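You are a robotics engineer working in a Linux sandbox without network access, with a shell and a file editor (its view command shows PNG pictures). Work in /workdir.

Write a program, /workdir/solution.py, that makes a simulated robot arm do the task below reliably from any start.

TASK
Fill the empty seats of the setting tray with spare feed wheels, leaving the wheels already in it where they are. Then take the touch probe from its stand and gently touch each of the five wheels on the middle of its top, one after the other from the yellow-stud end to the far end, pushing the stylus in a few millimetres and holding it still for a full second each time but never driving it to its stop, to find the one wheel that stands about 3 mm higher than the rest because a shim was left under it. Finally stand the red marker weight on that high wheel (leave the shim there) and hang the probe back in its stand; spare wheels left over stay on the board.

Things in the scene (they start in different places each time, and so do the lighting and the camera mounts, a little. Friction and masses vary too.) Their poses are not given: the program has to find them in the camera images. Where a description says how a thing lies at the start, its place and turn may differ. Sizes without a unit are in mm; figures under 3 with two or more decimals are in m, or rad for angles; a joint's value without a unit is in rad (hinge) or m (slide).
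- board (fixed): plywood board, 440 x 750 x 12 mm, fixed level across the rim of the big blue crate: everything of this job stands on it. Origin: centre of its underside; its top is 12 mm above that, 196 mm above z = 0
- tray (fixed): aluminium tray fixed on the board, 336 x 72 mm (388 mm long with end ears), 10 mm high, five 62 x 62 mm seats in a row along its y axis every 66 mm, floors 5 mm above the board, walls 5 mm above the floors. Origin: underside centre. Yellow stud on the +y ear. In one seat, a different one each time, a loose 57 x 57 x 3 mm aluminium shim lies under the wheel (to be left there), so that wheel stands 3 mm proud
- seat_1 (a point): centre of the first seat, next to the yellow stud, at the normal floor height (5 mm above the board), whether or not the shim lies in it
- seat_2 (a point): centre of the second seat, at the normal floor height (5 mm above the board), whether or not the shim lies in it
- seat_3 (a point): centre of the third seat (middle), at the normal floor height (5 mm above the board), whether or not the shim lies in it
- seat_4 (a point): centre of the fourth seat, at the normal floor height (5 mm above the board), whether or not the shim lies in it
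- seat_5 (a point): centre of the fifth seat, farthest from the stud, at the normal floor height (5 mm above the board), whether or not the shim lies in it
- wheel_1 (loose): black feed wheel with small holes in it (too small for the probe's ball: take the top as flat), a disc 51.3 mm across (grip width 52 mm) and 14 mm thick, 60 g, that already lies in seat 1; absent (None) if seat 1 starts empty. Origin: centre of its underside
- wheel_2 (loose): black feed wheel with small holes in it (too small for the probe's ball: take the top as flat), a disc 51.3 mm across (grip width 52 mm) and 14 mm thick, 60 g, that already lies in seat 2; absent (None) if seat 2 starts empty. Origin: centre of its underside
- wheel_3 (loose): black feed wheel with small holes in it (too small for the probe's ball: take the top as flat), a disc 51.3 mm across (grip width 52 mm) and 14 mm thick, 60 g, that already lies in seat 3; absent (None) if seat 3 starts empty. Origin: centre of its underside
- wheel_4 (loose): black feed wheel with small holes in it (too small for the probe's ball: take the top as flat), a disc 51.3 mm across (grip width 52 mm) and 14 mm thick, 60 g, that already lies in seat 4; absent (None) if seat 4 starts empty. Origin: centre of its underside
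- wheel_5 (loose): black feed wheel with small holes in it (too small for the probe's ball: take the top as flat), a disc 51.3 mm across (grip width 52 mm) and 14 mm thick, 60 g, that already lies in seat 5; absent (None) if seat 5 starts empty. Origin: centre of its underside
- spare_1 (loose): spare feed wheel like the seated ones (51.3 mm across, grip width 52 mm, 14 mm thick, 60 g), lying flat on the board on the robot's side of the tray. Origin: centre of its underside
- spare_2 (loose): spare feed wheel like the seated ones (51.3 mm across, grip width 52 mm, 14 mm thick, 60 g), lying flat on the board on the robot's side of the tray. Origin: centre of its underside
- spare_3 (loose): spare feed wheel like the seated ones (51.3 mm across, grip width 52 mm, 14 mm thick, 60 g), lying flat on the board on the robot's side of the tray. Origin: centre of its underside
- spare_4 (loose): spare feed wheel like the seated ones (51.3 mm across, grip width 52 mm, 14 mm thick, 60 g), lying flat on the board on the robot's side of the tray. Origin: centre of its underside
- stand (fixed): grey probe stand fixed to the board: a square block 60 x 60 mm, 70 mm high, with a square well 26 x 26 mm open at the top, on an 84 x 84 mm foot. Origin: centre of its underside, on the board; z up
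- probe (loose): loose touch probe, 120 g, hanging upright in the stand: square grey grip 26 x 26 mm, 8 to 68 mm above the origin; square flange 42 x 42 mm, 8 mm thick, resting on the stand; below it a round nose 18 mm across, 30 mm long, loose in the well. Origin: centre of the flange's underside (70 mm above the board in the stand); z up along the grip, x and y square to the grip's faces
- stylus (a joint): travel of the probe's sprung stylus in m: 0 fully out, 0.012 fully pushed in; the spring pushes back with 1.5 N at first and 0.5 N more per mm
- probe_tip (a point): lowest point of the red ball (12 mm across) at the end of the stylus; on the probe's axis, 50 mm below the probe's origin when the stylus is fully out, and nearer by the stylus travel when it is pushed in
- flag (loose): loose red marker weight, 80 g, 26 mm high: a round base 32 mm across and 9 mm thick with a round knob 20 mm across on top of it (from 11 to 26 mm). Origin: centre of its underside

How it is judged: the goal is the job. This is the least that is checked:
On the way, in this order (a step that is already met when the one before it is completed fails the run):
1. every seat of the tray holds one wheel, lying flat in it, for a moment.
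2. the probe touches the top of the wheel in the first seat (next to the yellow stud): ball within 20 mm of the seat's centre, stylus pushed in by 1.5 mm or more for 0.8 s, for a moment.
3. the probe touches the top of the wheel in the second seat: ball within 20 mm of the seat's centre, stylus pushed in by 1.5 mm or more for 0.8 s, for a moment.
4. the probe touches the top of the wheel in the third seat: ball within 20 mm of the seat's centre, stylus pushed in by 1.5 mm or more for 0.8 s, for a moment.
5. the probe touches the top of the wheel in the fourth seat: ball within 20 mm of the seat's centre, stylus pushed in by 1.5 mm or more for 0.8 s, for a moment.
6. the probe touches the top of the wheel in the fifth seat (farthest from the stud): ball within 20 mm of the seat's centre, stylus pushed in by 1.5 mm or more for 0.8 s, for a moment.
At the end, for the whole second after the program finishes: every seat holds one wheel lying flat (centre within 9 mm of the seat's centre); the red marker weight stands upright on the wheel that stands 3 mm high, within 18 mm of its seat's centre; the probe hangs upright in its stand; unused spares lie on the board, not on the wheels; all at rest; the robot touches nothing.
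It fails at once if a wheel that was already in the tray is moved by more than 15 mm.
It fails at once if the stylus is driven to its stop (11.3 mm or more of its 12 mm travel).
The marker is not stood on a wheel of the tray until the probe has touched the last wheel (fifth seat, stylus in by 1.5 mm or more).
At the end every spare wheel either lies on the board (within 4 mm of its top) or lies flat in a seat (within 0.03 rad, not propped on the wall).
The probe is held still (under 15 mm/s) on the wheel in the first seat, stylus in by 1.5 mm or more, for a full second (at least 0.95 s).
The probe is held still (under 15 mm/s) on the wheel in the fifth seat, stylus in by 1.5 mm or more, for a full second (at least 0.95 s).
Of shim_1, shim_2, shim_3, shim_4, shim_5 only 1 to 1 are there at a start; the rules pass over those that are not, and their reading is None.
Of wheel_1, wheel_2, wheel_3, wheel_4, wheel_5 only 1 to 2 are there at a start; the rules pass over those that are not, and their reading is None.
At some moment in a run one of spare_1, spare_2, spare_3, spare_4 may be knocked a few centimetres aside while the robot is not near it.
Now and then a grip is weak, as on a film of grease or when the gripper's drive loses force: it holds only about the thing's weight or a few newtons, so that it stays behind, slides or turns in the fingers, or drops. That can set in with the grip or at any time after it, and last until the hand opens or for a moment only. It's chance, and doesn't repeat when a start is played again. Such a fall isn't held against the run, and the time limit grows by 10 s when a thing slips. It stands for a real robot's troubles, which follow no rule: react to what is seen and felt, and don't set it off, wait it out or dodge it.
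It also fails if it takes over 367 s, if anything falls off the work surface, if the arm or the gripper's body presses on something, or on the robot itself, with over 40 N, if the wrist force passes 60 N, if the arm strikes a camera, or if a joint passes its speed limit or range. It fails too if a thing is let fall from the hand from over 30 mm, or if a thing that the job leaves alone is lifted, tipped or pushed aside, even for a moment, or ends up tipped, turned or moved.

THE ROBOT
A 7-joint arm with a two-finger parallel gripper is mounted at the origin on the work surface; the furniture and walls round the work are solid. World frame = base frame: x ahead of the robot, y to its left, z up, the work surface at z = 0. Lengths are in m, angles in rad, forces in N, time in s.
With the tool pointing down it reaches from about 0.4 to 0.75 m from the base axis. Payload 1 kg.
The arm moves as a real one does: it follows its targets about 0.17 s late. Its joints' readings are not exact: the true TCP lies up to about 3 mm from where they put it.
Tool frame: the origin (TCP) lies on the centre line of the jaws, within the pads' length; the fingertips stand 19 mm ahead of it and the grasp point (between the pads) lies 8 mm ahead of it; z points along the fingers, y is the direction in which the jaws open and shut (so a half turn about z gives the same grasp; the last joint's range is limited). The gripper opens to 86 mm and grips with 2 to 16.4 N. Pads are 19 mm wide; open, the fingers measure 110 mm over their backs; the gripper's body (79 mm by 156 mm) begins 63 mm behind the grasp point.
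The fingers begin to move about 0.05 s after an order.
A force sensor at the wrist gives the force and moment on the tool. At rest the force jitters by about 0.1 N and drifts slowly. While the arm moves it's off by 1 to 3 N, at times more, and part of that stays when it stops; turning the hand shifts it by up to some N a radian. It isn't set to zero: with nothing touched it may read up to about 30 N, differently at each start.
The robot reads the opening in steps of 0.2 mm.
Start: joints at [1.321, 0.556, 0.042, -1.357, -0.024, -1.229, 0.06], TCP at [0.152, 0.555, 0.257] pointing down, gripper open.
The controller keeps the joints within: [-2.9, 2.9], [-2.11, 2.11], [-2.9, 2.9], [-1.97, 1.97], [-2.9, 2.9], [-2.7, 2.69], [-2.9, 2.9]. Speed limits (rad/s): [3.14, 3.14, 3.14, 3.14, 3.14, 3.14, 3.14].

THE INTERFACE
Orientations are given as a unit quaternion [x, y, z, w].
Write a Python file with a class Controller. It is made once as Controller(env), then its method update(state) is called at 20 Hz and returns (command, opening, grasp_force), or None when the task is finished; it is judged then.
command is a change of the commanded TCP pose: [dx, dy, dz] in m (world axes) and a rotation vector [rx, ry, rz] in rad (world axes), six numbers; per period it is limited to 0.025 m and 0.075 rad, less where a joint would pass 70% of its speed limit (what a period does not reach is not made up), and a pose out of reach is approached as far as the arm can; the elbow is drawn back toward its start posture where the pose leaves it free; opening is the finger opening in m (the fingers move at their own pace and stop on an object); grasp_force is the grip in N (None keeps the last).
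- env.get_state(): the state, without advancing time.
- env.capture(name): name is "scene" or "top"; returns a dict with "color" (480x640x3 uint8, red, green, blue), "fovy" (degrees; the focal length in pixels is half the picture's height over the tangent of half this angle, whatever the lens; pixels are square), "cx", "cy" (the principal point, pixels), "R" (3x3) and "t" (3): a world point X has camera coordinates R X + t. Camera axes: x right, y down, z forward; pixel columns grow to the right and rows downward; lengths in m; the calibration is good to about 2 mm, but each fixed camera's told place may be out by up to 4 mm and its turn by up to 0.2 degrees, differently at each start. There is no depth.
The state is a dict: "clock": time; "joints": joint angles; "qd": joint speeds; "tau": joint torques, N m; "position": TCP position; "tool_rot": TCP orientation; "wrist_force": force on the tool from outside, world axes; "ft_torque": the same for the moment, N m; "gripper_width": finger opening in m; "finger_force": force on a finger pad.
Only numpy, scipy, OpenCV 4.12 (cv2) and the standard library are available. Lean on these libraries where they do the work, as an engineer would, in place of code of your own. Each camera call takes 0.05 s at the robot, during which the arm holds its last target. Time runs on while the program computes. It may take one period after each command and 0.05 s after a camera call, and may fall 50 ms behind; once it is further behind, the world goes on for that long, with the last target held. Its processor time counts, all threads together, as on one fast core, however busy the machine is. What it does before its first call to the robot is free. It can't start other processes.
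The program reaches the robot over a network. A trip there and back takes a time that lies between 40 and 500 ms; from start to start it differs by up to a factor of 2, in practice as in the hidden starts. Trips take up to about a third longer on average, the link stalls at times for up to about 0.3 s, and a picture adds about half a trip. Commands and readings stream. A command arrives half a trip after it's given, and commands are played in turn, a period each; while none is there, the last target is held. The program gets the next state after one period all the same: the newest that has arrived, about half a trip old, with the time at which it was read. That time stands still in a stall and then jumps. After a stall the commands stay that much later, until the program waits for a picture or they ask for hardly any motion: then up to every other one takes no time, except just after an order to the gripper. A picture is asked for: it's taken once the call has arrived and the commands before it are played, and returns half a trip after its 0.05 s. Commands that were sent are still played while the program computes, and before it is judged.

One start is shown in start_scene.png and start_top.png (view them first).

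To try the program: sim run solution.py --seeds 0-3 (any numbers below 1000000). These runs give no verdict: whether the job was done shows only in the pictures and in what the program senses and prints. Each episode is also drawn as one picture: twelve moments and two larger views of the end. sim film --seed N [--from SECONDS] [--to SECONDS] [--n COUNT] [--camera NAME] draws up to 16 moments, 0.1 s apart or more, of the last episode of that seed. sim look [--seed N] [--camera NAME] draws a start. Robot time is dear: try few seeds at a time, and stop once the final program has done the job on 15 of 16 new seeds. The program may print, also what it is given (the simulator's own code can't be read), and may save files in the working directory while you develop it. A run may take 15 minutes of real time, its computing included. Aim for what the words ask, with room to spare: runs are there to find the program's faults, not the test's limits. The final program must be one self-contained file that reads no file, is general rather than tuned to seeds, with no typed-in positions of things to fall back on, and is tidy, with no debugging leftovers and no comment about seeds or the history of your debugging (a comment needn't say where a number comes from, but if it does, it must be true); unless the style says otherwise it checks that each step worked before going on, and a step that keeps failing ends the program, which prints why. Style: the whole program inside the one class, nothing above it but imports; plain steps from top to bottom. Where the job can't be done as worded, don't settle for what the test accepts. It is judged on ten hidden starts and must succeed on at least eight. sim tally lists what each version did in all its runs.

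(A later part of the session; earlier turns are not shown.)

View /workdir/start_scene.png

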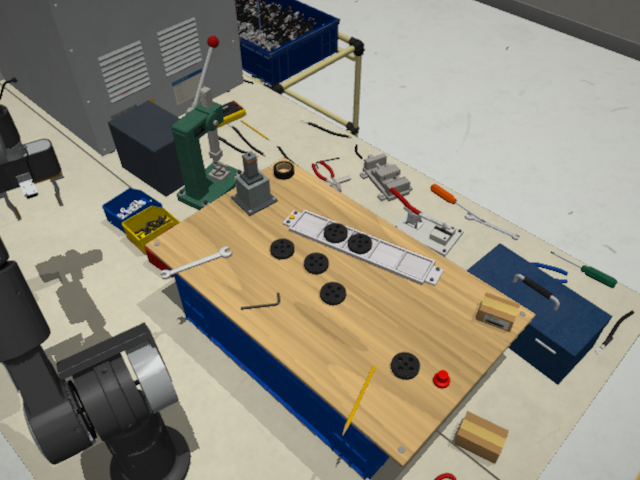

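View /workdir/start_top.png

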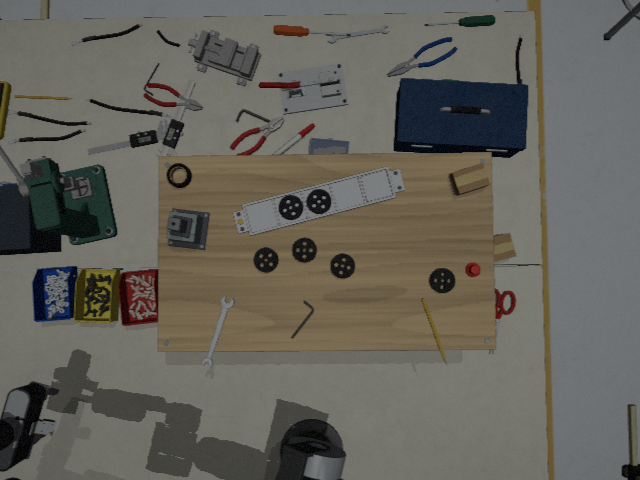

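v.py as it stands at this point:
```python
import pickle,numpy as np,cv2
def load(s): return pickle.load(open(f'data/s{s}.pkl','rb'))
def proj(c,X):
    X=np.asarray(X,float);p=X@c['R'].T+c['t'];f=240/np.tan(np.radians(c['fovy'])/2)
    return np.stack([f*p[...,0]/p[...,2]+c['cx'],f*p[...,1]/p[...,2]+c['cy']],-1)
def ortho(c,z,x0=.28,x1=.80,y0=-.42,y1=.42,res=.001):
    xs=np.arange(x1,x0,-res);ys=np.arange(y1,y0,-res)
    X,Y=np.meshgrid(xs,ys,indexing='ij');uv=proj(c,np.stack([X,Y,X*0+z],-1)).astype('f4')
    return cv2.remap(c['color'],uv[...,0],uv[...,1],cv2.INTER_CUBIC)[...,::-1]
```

```bash
cd /workdir; cat > vis.py <<'E'
import cv2
import numpy as np
from scipy import ndimage, optimize
class V:
    BOARD=0.196
    CORNER=np.array([0.2,-0.5]); MAP=(600,1000)
    @staticmethod
    def turn(a): return np.array([[np.cos(a),-np.sin(a)],[np.sin(a),np.cos(a)]])
    @staticmethod
    def projection(shot):
        f=240/np.tan(np.radians(shot["fovy"])/2)
        K=np.array([[f,0,shot["cx"]],[0,f,shot["cy"]],[0,0,1]])
        return K@np.column_stack([shot["R"],shot["t"]])
    def plan_view(self,shot,height):
        cell=np.array([[0,.001,self.CORNER[0]],[.001,0,self.CORNER[1]],[0,0,self.BOARD+height],[0,0,1]])
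        return cv2.warpPerspective(shot["color"].astype(np.float32),self.projection(shot)@cell,self.MAP[::-1],flags=cv2.INTER_LINEAR|cv2.WARP_INVERSE_MAP)
    def cell(self,xy): return (np.asarray(xy)-self.CORNER)*1000
    def place(self,cell): return np.asarray(cell)/1000+self.CORNER
    def sample(self,image,xy):
        return ndimage.map_coordinates(image,np.moveaxis(self.cell(xy),-1,0),order=1,mode="nearest")
    @staticmethod
    def blueness(view):
        view=cv2.GaussianBlur(view,(0,0),1.0)
        return (2*view[...,2]+4)/(view[...,0]+view[...,1]+4)
    @staticmethod
    def box_outline(hx,hy):
        s=np.linspace(-.85,.85,16)[:,None]
        pts=[n*(hx,hy)+s*n[::-1]*(hx,hy) for n in np.array([[1,0],[-1,0],[0,1],[0,-1]])]
        return np.vstack(pts),np.repeat([[1,0],[-1,0],[0,1],[0,-1]],16,0)
    def edge_steps(self,image,outline,pose):
        p,n=outline
        a,b=((p+k*n)@self.turn(pose[2]).T+pose[:2] for k in(-.002,.002))
        return self.sample(image,a)-self.sample(image,b)
    def fit(self,layers,guesses):
        def cost(pose): return -sum(self.edge_steps(i,o,pose).mean() for i,o in layers)
        start=np.array(min(guesses,key=lambda g:cost(np.array(g))))
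        simplex=start+np.vstack([np.zeros(3),np.diag([.002,.002,.02])])
        r=optimize.minimize(cost,start,method="Nelder-Mead",options=dict(initial_simplex=simplex,xatol=1e-4,fatol=1e-3))
        return r.x,-r.fun
    def find_board(self,shot):
        blue=self.blueness(self.plan_view(shot,0))
        wood=np.median(blue[150:450,250:750])
        like=np.abs(np.log(blue/wood))<.13
        lab,n=ndimage.label(ndimage.binary_opening(like,iterations=2))
        big=lab==1+np.argmax(np.bincount(lab.ravel())[1:])
        board=np.zeros(self.MAP,np.uint8)
        cv2.fillConvexPoly(board,cv2.convexHull(cv2.findNonZero(big.astype(np.uint8))),1)
        self.board,self.wood=board>0,wood
    def blobs(self,mask):
        for c in cv2.findContours(mask.astype(np.uint8),cv2.RETR_EXTERNAL,cv2.CHAIN_APPROX_NONE)[0]:
            (col,row),(w,h),deg=cv2.minAreaRect(c)
            ang=np.radians(-deg) if w>h else np.radians(90-deg)
            yield self.place([row,col]),max(w,h)/1000,min(w,h)/1000,ang,cv2.contourArea(c)
    def find_tray(self,shot):
        view=self.plan_view(shot,.005);blue=self.blueness(view)
        grey=(blue>1.22*self.wood)&self.board
        bright=view[...,2]>np.median(view[...,2][self.board])
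        mask=cv2.morphologyEx((grey&bright).astype(np.uint8),cv2.MORPH_CLOSE,np.ones((5,5)))
        mask=cv2.morphologyEx(mask,cv2.MORPH_OPEN,np.ones((3,3)))
        for c,L,W,ang,_ in self.blobs(mask):
            if abs(L-.388)<.02 and abs(W-.072)<.015:
                sides,ends=self.box_outline(.036,.168),self.box_outline(.022,.194)
                o=[np.vstack([s[:32],e[32:]]) for s,e in zip(sides,ends)]
                pose,sc=self.fit([(blue,o)],[(*c,ang)])
                axis=self.turn(pose[2])[:,1]
                stud=[self.sample(blue,pose[:2]+k*np.linspace(.174,.19,9)[:,None]*axis).min() for k in(1,-1)]
                if stud[1]<stud[0]: pose[2]+=np.pi
                return pose,sc,stud,L,W
    def find_wheels(self,shot,height=.007):
        view=self.plan_view(shot,height)
        red=np.log(cv2.GaussianBlur(view[...,0],(0,0),1.0)+10)
        r=np.hypot(*np.mgrid[-33:34,-33:34])
        disc,rim=r<24,(r>28)&(r<33)
        resp=cv2.filter2D(red,-1,rim/rim.sum()-disc/disc.sum())
        peaks=(resp==cv2.dilate(resp,np.ones((31,31))))&(resp>.25)&self.board
        a=np.linspace(0,2*np.pi,48,endpoint=False);n=np.column_stack([np.cos(a),np.sin(a)])
        out=[]
        for cell in np.argwhere(peaks):
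            pose,sc=self.fit([(-red,(.0262*n,n))],[(*self.place(cell),0)])
            st=self.edge_steps(-red,(.0262*n,n),pose)
            core=np.median(self.sample(red,pose[:2]+np.vstack([.007*n,.012*n])))-np.median(self.sample(red,pose[:2]+.022*n))
            out.append((pose[:2],resp[tuple(cell)],sc,np.percentile(st,20),core))
        return out
    def find_marker(self,shot,height=.012):
        v=self.plan_view(shot,height)
        m=(v[...,0]>1.9*v[...,1]+5)&(v[...,0]>1.9*v[...,2]+5)&self.board
        return [b for b in self.blobs(m) if b[4]>100]
    def find_stand(self,shot):
        view=self.plan_view(shot,0);blue=self.blueness(view)
        grey=(blue>1.2*self.wood)&self.board
        dim=view[...,0]<.8*np.median(view[...,0][self.board])
        fill=cv2.blur((grey&dim).astype(np.float32),(75,75))
        c=self.place(np.unravel_index(fill.argmax(),fill.shape))
        foot=self.box_outline(.042,.042)
        sh=np.arange(-.012,.0121,.004)
        pose,sc=self.fit([(blue,foot)],[(c[0]+dx,c[1]+dy,a) for dx in sh for dy in sh for a in np.radians(np.arange(-45,45,7.5))])
        lum=np.log(self.plan_view(shot,.07).mean(2)+10)
        eye=-shot['R'].T@shot['t']
        facing=foot[1]@self.turn(pose[2]).T@(eye[:2]-pose[:2])>-.12
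        pose,sc=self.fit([(blue,[f[facing] for f in foot])],[pose])
        return pose,sc,fill.max()
    def find_probe(self,shot,stand):
        top,fl=(np.log(cv2.GaussianBlur(self.plan_view(shot,h)[...,2],(0,0),.8)+10) for h in(.138,.076))
        a=np.linspace(0,2*np.pi,12,endpoint=False);n=np.column_stack([np.cos(a),np.sin(a)])
        layers=[(top,self.box_outline(.013,.013)),(-fl,self.box_outline(.021,.021)),(-.5*top,(.0025*n,n))]
        sh=(-.003,0,.003)
        pose,sc=self.fit(layers,[(stand[0]+dx,stand[1]+dy,a) for dx in sh for dy in sh for a in np.radians(np.arange(-45,45,7.5))])
        return pose,sc,[self.edge_steps(i,o,pose).mean() for i,o in layers]
if __name__=='__main__':
    from v import load
    import time
    np.set_printoptions(precision=4,suppress=True,linewidth=200)
    ims=[]
    for s in range(16):
      for k in (0,):
        v=V();shot=load(s)['top'][k];t=time.time()
        v.find_board(shot);tr=v.find_tray(shot);w=v.find_wheels(shot);m=v.find_marker(shot);st=v.find_stand(shot);pr=v.find_probe(shot,st[0])
        print(s,'t %.2f'%(time.time()-t),'wood %.2f'%v.wood,v.board.sum(),'tray',tr[0],np.round([tr[1],*tr[2],*tr[3:]],3))
        print('  stand',st[0],np.round(st[1:],2),'probe',(pr[0]-st[0])*(1000,1000,57.3),np.round(pr[2],2),'mark',[(b[0],round(b[1],4),round(b[2],4),b[4]) for b in m])
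        for x in w: print('     w',x[0],np.round(x[1:],2),np.round((x[0]-tr[0][:2])@v.turn(tr[0][2])*1000,1))
        for h,hs,p in((0,.042,st[0]),(.076,.021,pr[0]),(.138,.013,pr[0])):
            im=v.plan_view(shot,h);c=v.cell(st[0][:2]).round().astype(int)
            im=cv2.resize(np.clip(im[c[0]-50:c[0]+50,c[1]-50:c[1]+50,::-1]*2,0,255).astype('u1'),None,fx=2.5,fy=2.5)
            for q in v.box_outline(hs,hs)[0][::3]@v.turn(p[2]).T+p[:2]:
                u=(v.cell(q)-c+50.5)*2.5-.5;cv2.circle(im,(int(round(u[1])),int(round(u[0]))),1,(0,255,0),-1)
            ims.append(im)
    cv2.imwrite('m.png',np.vstack([np.hstack(ims[i:i+6]) for i in range(0,48,6)]))
E
python3 vis.py
```

View /workdir/m.png

```text
0 t 0.88 wood 0.72 340956 tray [ 0.6017 -0.1248 -0.244 ] [0.203 0.385 0.977 0.386 0.073]
  stand [ 0.406  -0.3476 -0.2358] [0.24 0.97] probe [0.1643 1.9607 7.9584] [0.15 0.39 0.35] mark [(array([0.5375, 0.212 ]), 0.03, 0.029, 693.5), (array([0.4015, 0.3355]), 0.115, 0.003, 264.5), (array([ 0.3725, -0.4255]), 0.0595, 0.0281, 607.0)]
     w [ 0.3871 -0.192 ] [1.08 1.03 0.97 0.08] [-192.  -117.1]
     w [ 0.3941 -0.3255] [ 0.31  0.17 -0.07  0.12] [-152.9 -244.9]
     w [ 0.4033 -0.3664] [0.43 0.24 0.05 0.07] [-134.2 -282.4]
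     w [ 0.4293 -0.3227] [ 0.31  0.11 -0.01 -0.39] [-119.5 -233.7]
     w [ 0.434  -0.0273] [1.03 0.99 0.89 0.08] [-186.3   54.1]
     w [ 0.4733 -0.162 ] [1.05 1.   0.93 0.1 ] [-115.6  -67.1]
     w [0.5088 0.0572] [1.02 0.91 0.85 0.09] [-134.1  154.2]
     w [ 0.6006 -0.1243] [1.06 1.01 0.93 0.07] [-1.2  0.2]
     w [0.6676 0.286 ] [0.42 0.94 0.76 1.46] [-35.3 414.6]
1 t 0.58 wood 0.68 340461 tray [0.5936 0.0582 0.2228] [0.192 0.379 0.925 0.385 0.072]
  stand [ 0.4886 -0.3166 -0.2117] [0.26 0.97] probe [0.3407 1.8324 6.2053] [0.3  0.26 0.4 ] mark [(array([0.3865, 0.291 ]), 0.03, 0.029, 698.0), (array([ 0.3695, -0.4215]), 0.061, 0.029, 663.5), (array([0.395, 0.339]), 0.116, 0.004, 367.0)]
     w [0.4433 0.215 ] [1.12 0.99 0.92 0.06] [-111.9  186.2]
     w [0.4464 0.075 ] [1.12 1.04 0.94 0.14] [-139.9   48.9]
     w [ 0.4682 -0.3279] [ 0.49  0.24 -0.06 -0.18] [-207.7 -348.8]
     w [ 0.4764 -0.2942] [ 0.48  0.27 -0.05  0.08] [-192.2 -317.8]
     w [ 0.4902 -0.3295] [ 0.4   0.19  0.01 -0.35] [-186.5 -355.2]
     w [ 0.5079 -0.3021] [ 0.39  0.23 -0.04  0.05] [-163.3 -332.5]
     w [ 0.516 -0.084] [1.08 1.02 0.95 0.13] [-107.1 -121.5]
     w [ 0.5357 -0.22  ] [1.14 0.97 0.86 0.08] [-118.  -258.5]
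     w [0.577  0.1248] [1.03 0.89 0.78 0.08] [-1.5 68.7]
     w [ 0.6342 -0.3371] [ 0.25  0.14 -0.02  0.26] [ -47.8 -394.5]
     w [0.6608 0.2907] [0.5  1.09 0.93 1.5 ] [116.9 211.9]
2 t 0.66 wood 0.71 336995 tray [ 0.6172 -0.0497 -0.2041] [0.215 0.367 0.989 0.386 0.073]
  stand [0.562 0.199 0.   ] [0.31 0.97] probe [-1.9697 -2.0894  3.2864] [0.3  0.3  0.35] mark [(array([ 0.5675, -0.38  ]), 0.03, 0.029, 683.0), (array([ 0.3735, -0.4175]), 0.063, 0.013, 478.0), (array([0.398, 0.336]), 0.114, 0.004, 279.0)]
     w [0.4421 0.0489] [1.05 0.92 0.74 0.07] [-191.4   61. ]
     w [ 0.443  -0.0396] [1.05 0.91 0.75 0.12] [-172.6  -25.4]
     w [0.4591 0.1446] [1.05 0.89 0.68 0.09] [-194.2  158.2]
     w [ 0.4992 -0.2877] [1.09 0.89 0.7  0.05] [ -67.3 -257. ]
     w [0.5358 0.2157] [ 0.36  0.18 -0.01 -0.22] [-133.5  243.3]
     w [0.543  0.1709] [ 0.4   0.15 -0.04 -0.57] [-117.4  201. ]
     w [0.5685 0.2138] [ 0.42  0.24  0.05 -0.01] [-101.1  248.1]
     w [0.5763 0.1818] [0.53 0.37 0.11 0.17] [-86.9 218.4]
     w [0.644  0.0815] [0.98 0.76 0.59 0.03] [ -0.3 133.9]
     w [0.665  0.2789] [0.43 0.38 0.11 0.8 ] [-19.7 331.5]
3 t 0.58 wood 0.71 341615 tray [0.597  0.0013 0.042 ] [0.221 0.388 0.991 0.386 0.073]
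  stand [ 0.397  -0.3557  0.07  ] [0.27 0.97] probe [0.4908 2.9139 4.9656] [0.39 0.38 0.32] mark [(array([0.5415, 0.2405]), 0.029, 0.029, 677.5), (array([ 0.3716, -0.4279]), 0.0613, 0.0304, 697.5), (array([0.397, 0.331]), 0.118, 0.004, 337.0)]
     w [ 0.3748 -0.375 ] [ 0.27  0.14 -0.02 -0.1 ] [-237.8 -366.7]
     w [ 0.378 -0.329] [ 0.32  0.12 -0.01 -0.41] [-232.7 -320.8]
     w [ 0.3944 -0.3731] [0.41 0.23 0.02 0.05] [-218.1 -365.5]
     w [ 0.4127 -0.3251] [ 0.38  0.13 -0.01 -0.35] [-197.8 -318.4]
     w [ 0.4232 -0.3708] [ 0.37  0.12  0.   -0.41] [-189.3 -364.5]
     w [ 0.4476 -0.1912] [1.03 0.98 0.93 0.11] [-157.3 -186.1]
     w [0.47   0.1488] [1.01 0.94 0.86 0.04] [-120.6  152.7]
     w [0.5038 0.0724] [1.   0.96 0.89 0.06] [-90.1  74.9]
     w [ 0.51  -0.127] [1.02 1.   0.92 0.14] [ -92.3 -124.6]
     w [0.5922 0.0682] [1.03 0.98 0.84 0.07] [-2. 67.]
     w [ 0.599 -0.064] [1.04 1.01 0.94 0.11] [ -0.7 -65.3]
     w [0.6631 0.2824] [0.44 1.02 0.92 1.35] [ 77.9 278. ]
4 t 0.59 wood 0.77 334653 tray [ 0.5729  0.0043 -0.2129] [0.183 0.404 0.994 0.383 0.071]
  stand [ 0.4514 -0.3288 -0.1612] [0.2  0.91] probe [0.6424 2.3584 0.5614] [0.31 0.42 0.4 ] mark [(array([0.4313, 0.2423]), 0.0297, 0.029, 670.5), (array([0.4315, 0.3355]), 0.041, 0.003, 121.0), (array([0.373 , 0.3358]), 0.0721, 0.0047, 220.0), (array([ 0.3664, -0.4147]), 0.061, 0.0115, 377.5)]
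     w [ 0.384  -0.1659] [1.03 0.96 0.9  0.09] [-148.6 -206.3]
     w [0.4258 0.0443] [1.   0.99 0.92 0.08] [-152.2    8.1]
     w [ 0.4382 -0.3073] [ 0.35  0.14 -0.14 -0.04] [ -65.8 -333. ]
     w [ 0.4527 -0.345 ] [ 0.53  0.25  0.06 -0.06] [ -43.7 -366.8]
     w [ 0.4538 -0.0444] [0.97 0.98 0.93 0.19] [-106.1  -72.8]
     w [ 0.4728 -0.3025] [ 0.32  0.1  -0.03 -0.47] [ -33.  -320.9]
     w [0.517  0.1862] [1.05 0.96 0.88 0.04] [-93. 166.]
     w [0.5748 0.0044] [0.98 0.94 0.84 0.1 ] [1.9 0.5]
     w [0.601  0.1331] [1.   0.9  0.81 0.06] [  0.2 131.9]
     w [0.6598 0.2853] [0.46 1.06 0.89 1.42] [ 25.6 293.1]
5 t 0.60 wood 0.72 339449 tray [ 0.6414  0.0099 -0.1096] [0.22  0.413 1.015 0.385 0.073]
  stand [ 0.4249 -0.3482 -0.1832] [0.24 0.95] probe [0.5601 3.2584 5.4817] [0.38 0.42 0.31] mark [(array([0.5735, 0.2705]), 0.0297, 0.0297, 679.0), (array([0.394 , 0.3345]), 0.114, 0.005, 352.0), (array([ 0.368 , -0.4255]), 0.062, 0.029, 690.0)]
     w [ 0.4131 -0.316 ] [ 0.42  0.12 -0.   -0.72] [-191.3 -348.9]
     w [ 0.4129 -0.11  ] [1.01 0.94 0.88 0.07] [-214.  -144.2]
     w [ 0.4268 -0.3647] [ 0.5   0.22 -0.   -0.03] [-172.3 -395.9]
     w [ 0.4429 -0.3326] [ 0.48  0.23 -0.01  0.01] [-159.9 -362.2]
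     w [0.485  0.1707] [1.02 0.95 0.89 0.1 ] [-173.   142.7]
     w [ 0.5368 -0.0238] [1.   0.94 0.89 0.13] [-100.3  -45. ]
     w [ 0.5454 -0.2058] [1.03 0.9  0.81 0.07] [ -71.8 -225. ]
     w [0.6417 0.0102] [0.99 0.9  0.83 0.07] [0.3 0.3]
     w [0.65  0.074] [0.99 0.88 0.82 0.07] [ 1.5 64.6]
     w [0.663 0.285] [0.46 1.08 0.95 1.38] [ -8.6 275.8]
6 t 0.65 wood 0.74 344033 tray [ 0.6376 -0.084  -0.0605] [0.188 0.444 0.996 0.386 0.073]
  stand [ 0.5395 -0.3442  0.0209] [0.2  0.87] probe [-0.9561  2.5093  5.9896] [0.28 0.34 0.27] mark [(array([0.4735, 0.2865]), 0.029, 0.029, 662.5), (array([ 0.3712, -0.4265]), 0.0604, 0.0313, 682.0)]
     w [ 0.4223 -0.1898] [0.68 0.58 0.53 0.04] [-208.4 -118.7]
     w [ 0.4311 -0.1066] [0.67 0.59 0.56 0.04] [-204.8  -35.1]
     w [0.4406 0.0143] [0.67 0.6  0.57 0.05] [-202.6   86.1]
     w [0.4541 0.1465] [0.71 0.59 0.55 0.05] [-197.1  218.9]
     w [ 0.5215 -0.3256] [ 0.28  0.15 -0.06 -0.06] [-101.2 -248.2]
     w [ 0.5214 -0.359 ] [ 0.34  0.16 -0.   -0.1 ] [ -99.4 -281.5]
     w [ 0.5445 -0.36  ] [0.34 0.19 0.06 0.01] [ -76.2 -281.2]
     w [ 0.6402 -0.018 ] [0.66 0.52 0.45 0.02] [-1.4 66. ]
     w [0.6646 0.2851] [0.31 0.63 0.42 1.05] [  4.6 370. ]
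7 t 0.64 wood 0.73 341371 tray [ 0.6175 -0.0177 -0.136 ] [0.219 0.38  1.008 0.386 0.072]
  stand [ 0.5316  0.2264 -0.1677] [0.28 0.96] probe [-0.6216 -2.4272  1.6748] [0.33 0.4  0.34] mark [(array([ 0.4335, -0.328 ]), 0.03, 0.029, 695.5), (array([ 0.375, -0.426]), 0.06, 0.03, 630.0), (array([0.3985, 0.335 ]), 0.113, 0.004, 340.5)]
     w [0.4666 0.0992] [1.08 1.06 0.97 0.12] [-165.4   95.4]
     w [ 0.4806 -0.0766] [1.07 1.09 1.01 0.15] [-127.7  -76.9]
     w [0.4928 0.017 ] [1.11 1.07 1.   0.09] [-128.3   17.5]
     w [ 0.5011 -0.207 ] [1.12 1.02 0.91 0.1 ] [ -89.8 -203.3]
     w [0.5099 0.1998] [ 0.35  0.11 -0.   -0.46] [-136.2  200.9]
     w [0.5379 0.2406] [0.49 0.26 0.06 0.16] [-113.9  245.2]
     w [0.545  0.2064] [ 0.33  0.23 -0.03  0.1 ] [-102.3  212.3]
     w [ 0.5994 -0.1474] [1.03 0.96 0.85 0.12] [  -0.4 -130.9]
     w [ 0.6155 -0.0186] [1.06 1.02 0.96 0.1 ] [-1.9 -1.1]
     w [ 0.6417 -0.3461] [ 0.25  0.17 -0.02  0.22] [  68.4 -322.1]
     w [0.6648 0.2868] [0.5  1.13 0.99 1.52] [  5.5 308.1]
8 t 0.77 wood 0.72 341191 tray [ 0.6062 -0.0924  0.1427] [0.256 0.407 1.044 0.386 0.073]
  stand [0.4854 0.2668 0.0914] [0.22 0.93] probe [ 0.0208 -2.279   3.5986] [0.44 0.39 0.38] mark [(array([ 0.503, -0.345]), 0.0297, 0.0297, 699.0), (array([0.3935, 0.3345]), 0.113, 0.003, 309.0), (array([ 0.3658, -0.4243]), 0.0605, 0.0272, 614.5)]
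     w [0.4248 0.096 ] [0.98 0.93 0.86 0.06] [-152.8  212.3]
     w [0.4664 0.2757] [ 0.31  0.19 -0.01 -0.  ] [-86.  384.2]
     w [0.471  0.2329] [ 0.38  0.11 -0.   -0.77] [-87.6 341.2]
     w [ 0.4865 -0.1252] [0.99 0.95 0.88 0.1 ] [-123.1  -15.5]
     w [0.4894 0.2839] [0.45 0.26 0.04 0.11] [-62.1 389.1]
     w [0.502  0.2551] [0.41 0.26 0.05 0.42] [-53.7 358.7]
     w [ 0.5266 -0.2718] [1.   0.88 0.83 0.05] [-104.3 -166.3]
     w [0.5361 0.1535] [0.99 0.9  0.84 0.07] [-34.4 253.3]
     w [ 0.6265 -0.2224] [0.97 0.85 0.69 0.06] [   1.6 -131.6]
     w [0.663 0.285] [0.43 0.96 0.73 1.39] [109.9 365.4]
9 t 0.65 wood 0.74 337608 tray [ 0.6251 -0.0937  0.137 ] [0.205 0.391 0.996 0.385 0.072]
  stand [ 0.4174 -0.3421  0.0597] [0.28 0.97] probe [-0.3679  2.0754 -3.4251] [0.39 0.37 0.37] mark [(array([0.5005, 0.2805]), 0.029, 0.029, 662.0), (array([0.3995, 0.3365]), 0.115, 0.005, 372.5), (array([ 0.373, -0.417]), 0.062, 0.014, 549.5)]
     w [ 0.4001 -0.3347] [0.4  0.24 0.02 0.59] [-255.8 -208. ]
     w [ 0.4017 -0.3556] [ 0.48  0.2  -0.   -0.33] [-257.1 -229. ]
     w [ 0.4228 -0.1951] [1.09 0.97 0.88 0.12] [-214.3  -72.8]
     w [ 0.433  -0.3136] [ 0.39  0.13 -0.   -0.52] [-220.4 -191.6]
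     w [ 0.4356 -0.358 ] [0.32 0.22 0.01 0.19] [-223.8 -235.9]
     w [0.4606 0.2098] [1.09 0.94 0.89 0.06] [-121.6  323.1]
     w [0.5107 0.0957] [1.08 0.96 0.89 0.07] [-87.6 203.2]
     w [ 0.521 -0.006] [1.06 0.98 0.89 0.13] [-91.2 101.1]
     w [ 0.6254 -0.093 ] [0.97 0.84 0.71 0.09] [0.4 0.6]
     w [0.6697 0.287 ] [0.46 0.99 0.76 1.42] [ 96.1 371. ]
10 t 0.53 wood 0.72 340844 tray [ 0.601  -0.0757 -0.1774] [0.205 0.435 0.983 0.385 0.073]
  stand [0.5144 0.2843 0.0238] [0.19 0.96] probe [-0.3912 -2.4799 -1.3591] [0.19 0.26 0.27] mark [(array([ 0.5119, -0.3773]), 0.03, 0.03, 692.5), (array([ 0.3702, -0.4239]), 0.061, 0.0291, 642.0)]
     w [ 0.4777 -0.2382] [0.84 0.68 0.62 0.02] [ -92.7 -181.7]
     w [0.4968 0.3005] [ 0.29  0.14 -0.02 -0.01] [-168.9  351.9]
     w [0.4981 0.2642] [ 0.31  0.14 -0.04 -0.11] [-161.3  316.4]
     w [0.4992 0.0348] [0.69 0.61 0.57 0.04] [-119.7   90.9]
     w [ 0.4994 -0.0932] [0.74 0.64 0.56 0.04] [-97.  -35.2]
     w [0.5301 0.2652] [ 0.29  0.14 -0.02 -0.09] [-130.   323.1]
     w [0.5472 0.1791] [0.75 0.65 0.57 0.01] [-97.9 241.4]
     w [ 0.5793 -0.2048] [0.93 0.8  0.67 0.06] [   1.4 -130.9]
     w [ 0.588  -0.1412] [0.85 0.71 0.65 0.05] [ -1.3 -66.7]
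     w [0.6648 0.2879] [0.32 0.67 0.55 0.99] [ -1.4 369.2]
11 t 0.56 wood 0.71 340348 tray [ 0.6195  0.0288 -0.2363] [0.208 0.374 0.978 0.385 0.072]
  stand [ 0.5194 -0.3468  0.1831] [0.28 0.98] probe [-0.2694  2.1348 -3.0391] [0.23 0.3  0.34] mark [(array([0.3965, 0.2655]), 0.029, 0.029, 678.0), (array([0.3985, 0.3335]), 0.095, 0.005, 310.5), (array([ 0.3635, -0.428 ]), 0.061, 0.03, 637.0)]
     w [ 0.4232 -0.152 ] [1.03 0.91 0.84 0.05] [-148.5 -221.7]
     w [0.4577 0.031 ] [1.02 0.91 0.8  0.09] [-157.8  -35.8]
     w [ 0.4953 -0.3241] [ 0.32  0.13 -0.   -0.13] [ -38.1 -372.2]
     w [ 0.507  -0.3695] [ 0.35  0.16 -0.01 -0.24] [ -16.1 -413.5]
     w [0.522 0.112] [1.04 0.88 0.79 0.05] [-114.2   58.1]
     w [ 0.5259 -0.3658] [ 0.34  0.17  0.03 -0.01] [   1.4 -405.6]
     w [ 0.524  -0.2382] [1.03 0.86 0.78 0.04] [ -30.3 -282. ]
     w [ 0.5314 -0.3166] [ 0.3   0.1  -0.01 -0.27] [  -4.8 -356.4]
     w [0.65   0.1578] [0.97 0.78 0.63 0.04] [ -0.5 132.5]
     w [0.6578 0.2847] [0.48 0.96 0.77 1.14] [-22.6 257.7]
12 t 0.86 wood 0.71 340364 tray [ 0.6354  0.0228 -0.1633] [0.215 0.397 0.993 0.386 0.073]
  stand [ 0.5419  0.2802 -0.0589] [0.28 0.97] probe [-0.6138 -2.7646 -4.9755] [0.26 0.42 0.29] mark [(array([ 0.5105, -0.2395]), 0.029, 0.029, 671.0), (array([0.3965, 0.337 ]), 0.115, 0.004, 285.5), (array([ 0.3683, -0.4197]), 0.0619, 0.0304, 798.0)]
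     w [ 0.4071 -0.115 ] [1.04 1.   0.92 0.11] [-202.9 -173. ]
     w [0.4426 0.23  ] [1.11 1.02 0.93 0.09] [-223.9  173.2]
     w [ 0.4588 -0.0139] [1.06 1.04 0.97 0.15] [-168.3  -64.9]
     w [0.4795 0.1027] [1.06 1.05 0.97 0.1 ] [-166.8   53.6]
     w [0.5237 0.2621] [ 0.39  0.16 -0.1  -0.27] [-149.   218.1]
     w [0.525 0.299] [ 0.36  0.19 -0.02 -0.01] [-153.8  254.6]
     w [0.5478 0.2977] [ 0.56  0.23  0.05 -0.18] [-131.1  257. ]
     w [0.5577 0.2506] [ 0.35  0.11 -0.01 -0.42] [-113.7  212.2]
     w [ 0.6141 -0.1084] [1.03 0.94 0.84 0.1 ] [   0.3 -132.8]
     w [ 0.6378 -0.3364] [ 0.25  0.16 -0.01  0.08] [  60.8 -354. ]
     w [0.6555 0.1556] [1.08 0.95 0.83 0.05] [ -1.7 134.4]
     w [0.6647 0.2881] [0.49 1.11 0.99 1.5 ] [-14.2 266.6]
13 t 0.70 wood 0.73 343906 tray [ 0.6314  0.0373 -0.1206] [0.201 0.439 0.993 0.386 0.073]
  stand [ 0.544  0.251 -0.106] [0.21 0.96] probe [-0.7597 -2.2349  4.32  ] [0.18 0.27 0.22] mark [(array([ 0.4265, -0.3115]), 0.029, 0.029, 670.5), (array([ 0.3726, -0.4246]), 0.0604, 0.0309, 571.0), (array([0.3499, 0.3372]), 0.015, 0.0104, 113.5)]
     w [0.417  0.0921] [0.72 0.61 0.55 0.03] [-219.5   28.6]
     w [0.4687 0.161 ] [0.73 0.62 0.56 0.02] [-176.5  103.2]
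     w [ 0.477  -0.0297] [0.71 0.64 0.59 0.05] [-145.2  -85.1]
     w [ 0.5063 -0.2601] [0.75 0.6  0.55 0.01] [ -88.5 -310.3]
     w [0.5247 0.2337] [ 0.29  0.14 -0.03 -0.  ] [-129.6  182.1]
     w [0.5221 0.2708] [ 0.29  0.1   0.   -0.27] [-136.6  218.6]
     w [0.5493 0.2679] [0.28 0.16 0.05 0.02] [-109.3  219. ]
     w [ 0.6167 -0.0942] [0.71 0.62 0.58 0.03] [   1.2 -132.4]
     w [0.6486 0.171 ] [0.73 0.58 0.46 0.02] [  1.  134.8]
     w [0.6664 0.2865] [0.32 0.61 0.5  0.95] [  4.8 251.5]
14 t 0.62 wood 0.72 343038 tray [ 0.5727 -0.0938  0.183 ] [0.225 0.381 0.999 0.386 0.073]
  stand [ 0.5079  0.2163 -0.2615] [0.23 0.95] probe [-0.1237 -1.9607  1.3323] [0.38 0.33 0.38] mark [(array([ 0.514, -0.297]), 0.03, 0.03, 708.0), (array([0.4015, 0.341 ]), 0.099, 0.008, 492.0), (array([ 0.3677, -0.4227]), 0.0619, 0.0292, 704.5), (array([0.341 , 0.3415]), 0.014, 0.009, 106.0)]
     w [ 0.4021 -0.1468] [1.01 0.87 0.78 0.07] [-177.4  -21. ]
     w [0.4332 0.1038] [0.99 0.86 0.68 0.06] [-101.2  219.8]
     w [ 0.4647 -0.0125] [0.97 0.86 0.8  0.06] [-91.4  99.7]
     w [ 0.4695 -0.2143] [0.98 0.8  0.65 0.05] [-123.4  -99.6]
     w [0.487  0.2029] [ 0.3   0.18 -0.01  0.12] [-30.2 307.4]
     w [0.4957 0.2363] [ 0.27  0.17 -0.03  0.2 ] [-15.6 338.6]
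     w [0.5198 0.1947] [ 0.3   0.19 -0.05  0.15] [  0.5 293.4]
     w [0.5294 0.2266] [ 0.47  0.23 -0.07 -0.01] [ 15.8 322.9]
     w [ 0.5602 -0.0307] [0.97 0.86 0.75 0.08] [-0.8 64.4]
     w [ 0.5749 -0.0923] [1.02 0.89 0.83 0.06] [2.4 1.1]
     w [0.6613 0.2909] [0.4  0.97 0.79 1.35] [157.2 362.2]
15 t 0.58 wood 0.74 346520 tray [ 0.6209  0.0196 -0.2275] [0.2   0.465 0.984 0.385 0.072]
  stand [ 0.552   0.2574 -0.0175] [0.2  0.83] probe [-1.2225 -2.4814 -2.0087] [0.23 0.27 0.23] mark [(array([0.4365, 0.3499]), 0.0245, 0.0204, 245.5), (array([ 0.4395, -0.353 ]), 0.029, 0.028, 644.5), (array([0.3455, 0.3445]), 0.017, 0.009, 126.0), (array([ 0.3674, -0.4207]), 0.06, 0.0284, 513.5)]
     w [ 0.4359 -0.0445] [0.65 0.58 0.55 0.05] [-165.8 -104.2]
     w [0.4424 0.1333] [0.66 0.57 0.53 0.03] [-199.6   70.5]
     w [ 0.4803 -0.17  ] [0.66 0.53 0.46 0.03] [ -94.2 -216.4]
     w [0.5078 0.023 ] [0.66 0.56 0.53 0.03] [-110.9  -22.2]
     w [0.5331 0.2386] [ 0.29  0.12 -0.03 -0.22] [-134.9  193.6]
     w [0.5333 0.2738] [0.29 0.15 0.   0.01] [-142.7  227.9]
     w [0.567 0.238] [ 0.26  0.13 -0.02 -0.05] [-101.8  200.6]
     w [0.6192 0.0193] [0.6  0.49 0.41 0.01] [-1.6 -0.7]
     w [0.6513 0.1494] [0.64 0.51 0.28 0.03] [  0.3 133.3]
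     w [0.6622 0.2887] [0.27 0.53 0.41 0.89] [-20.5 271.5]
```

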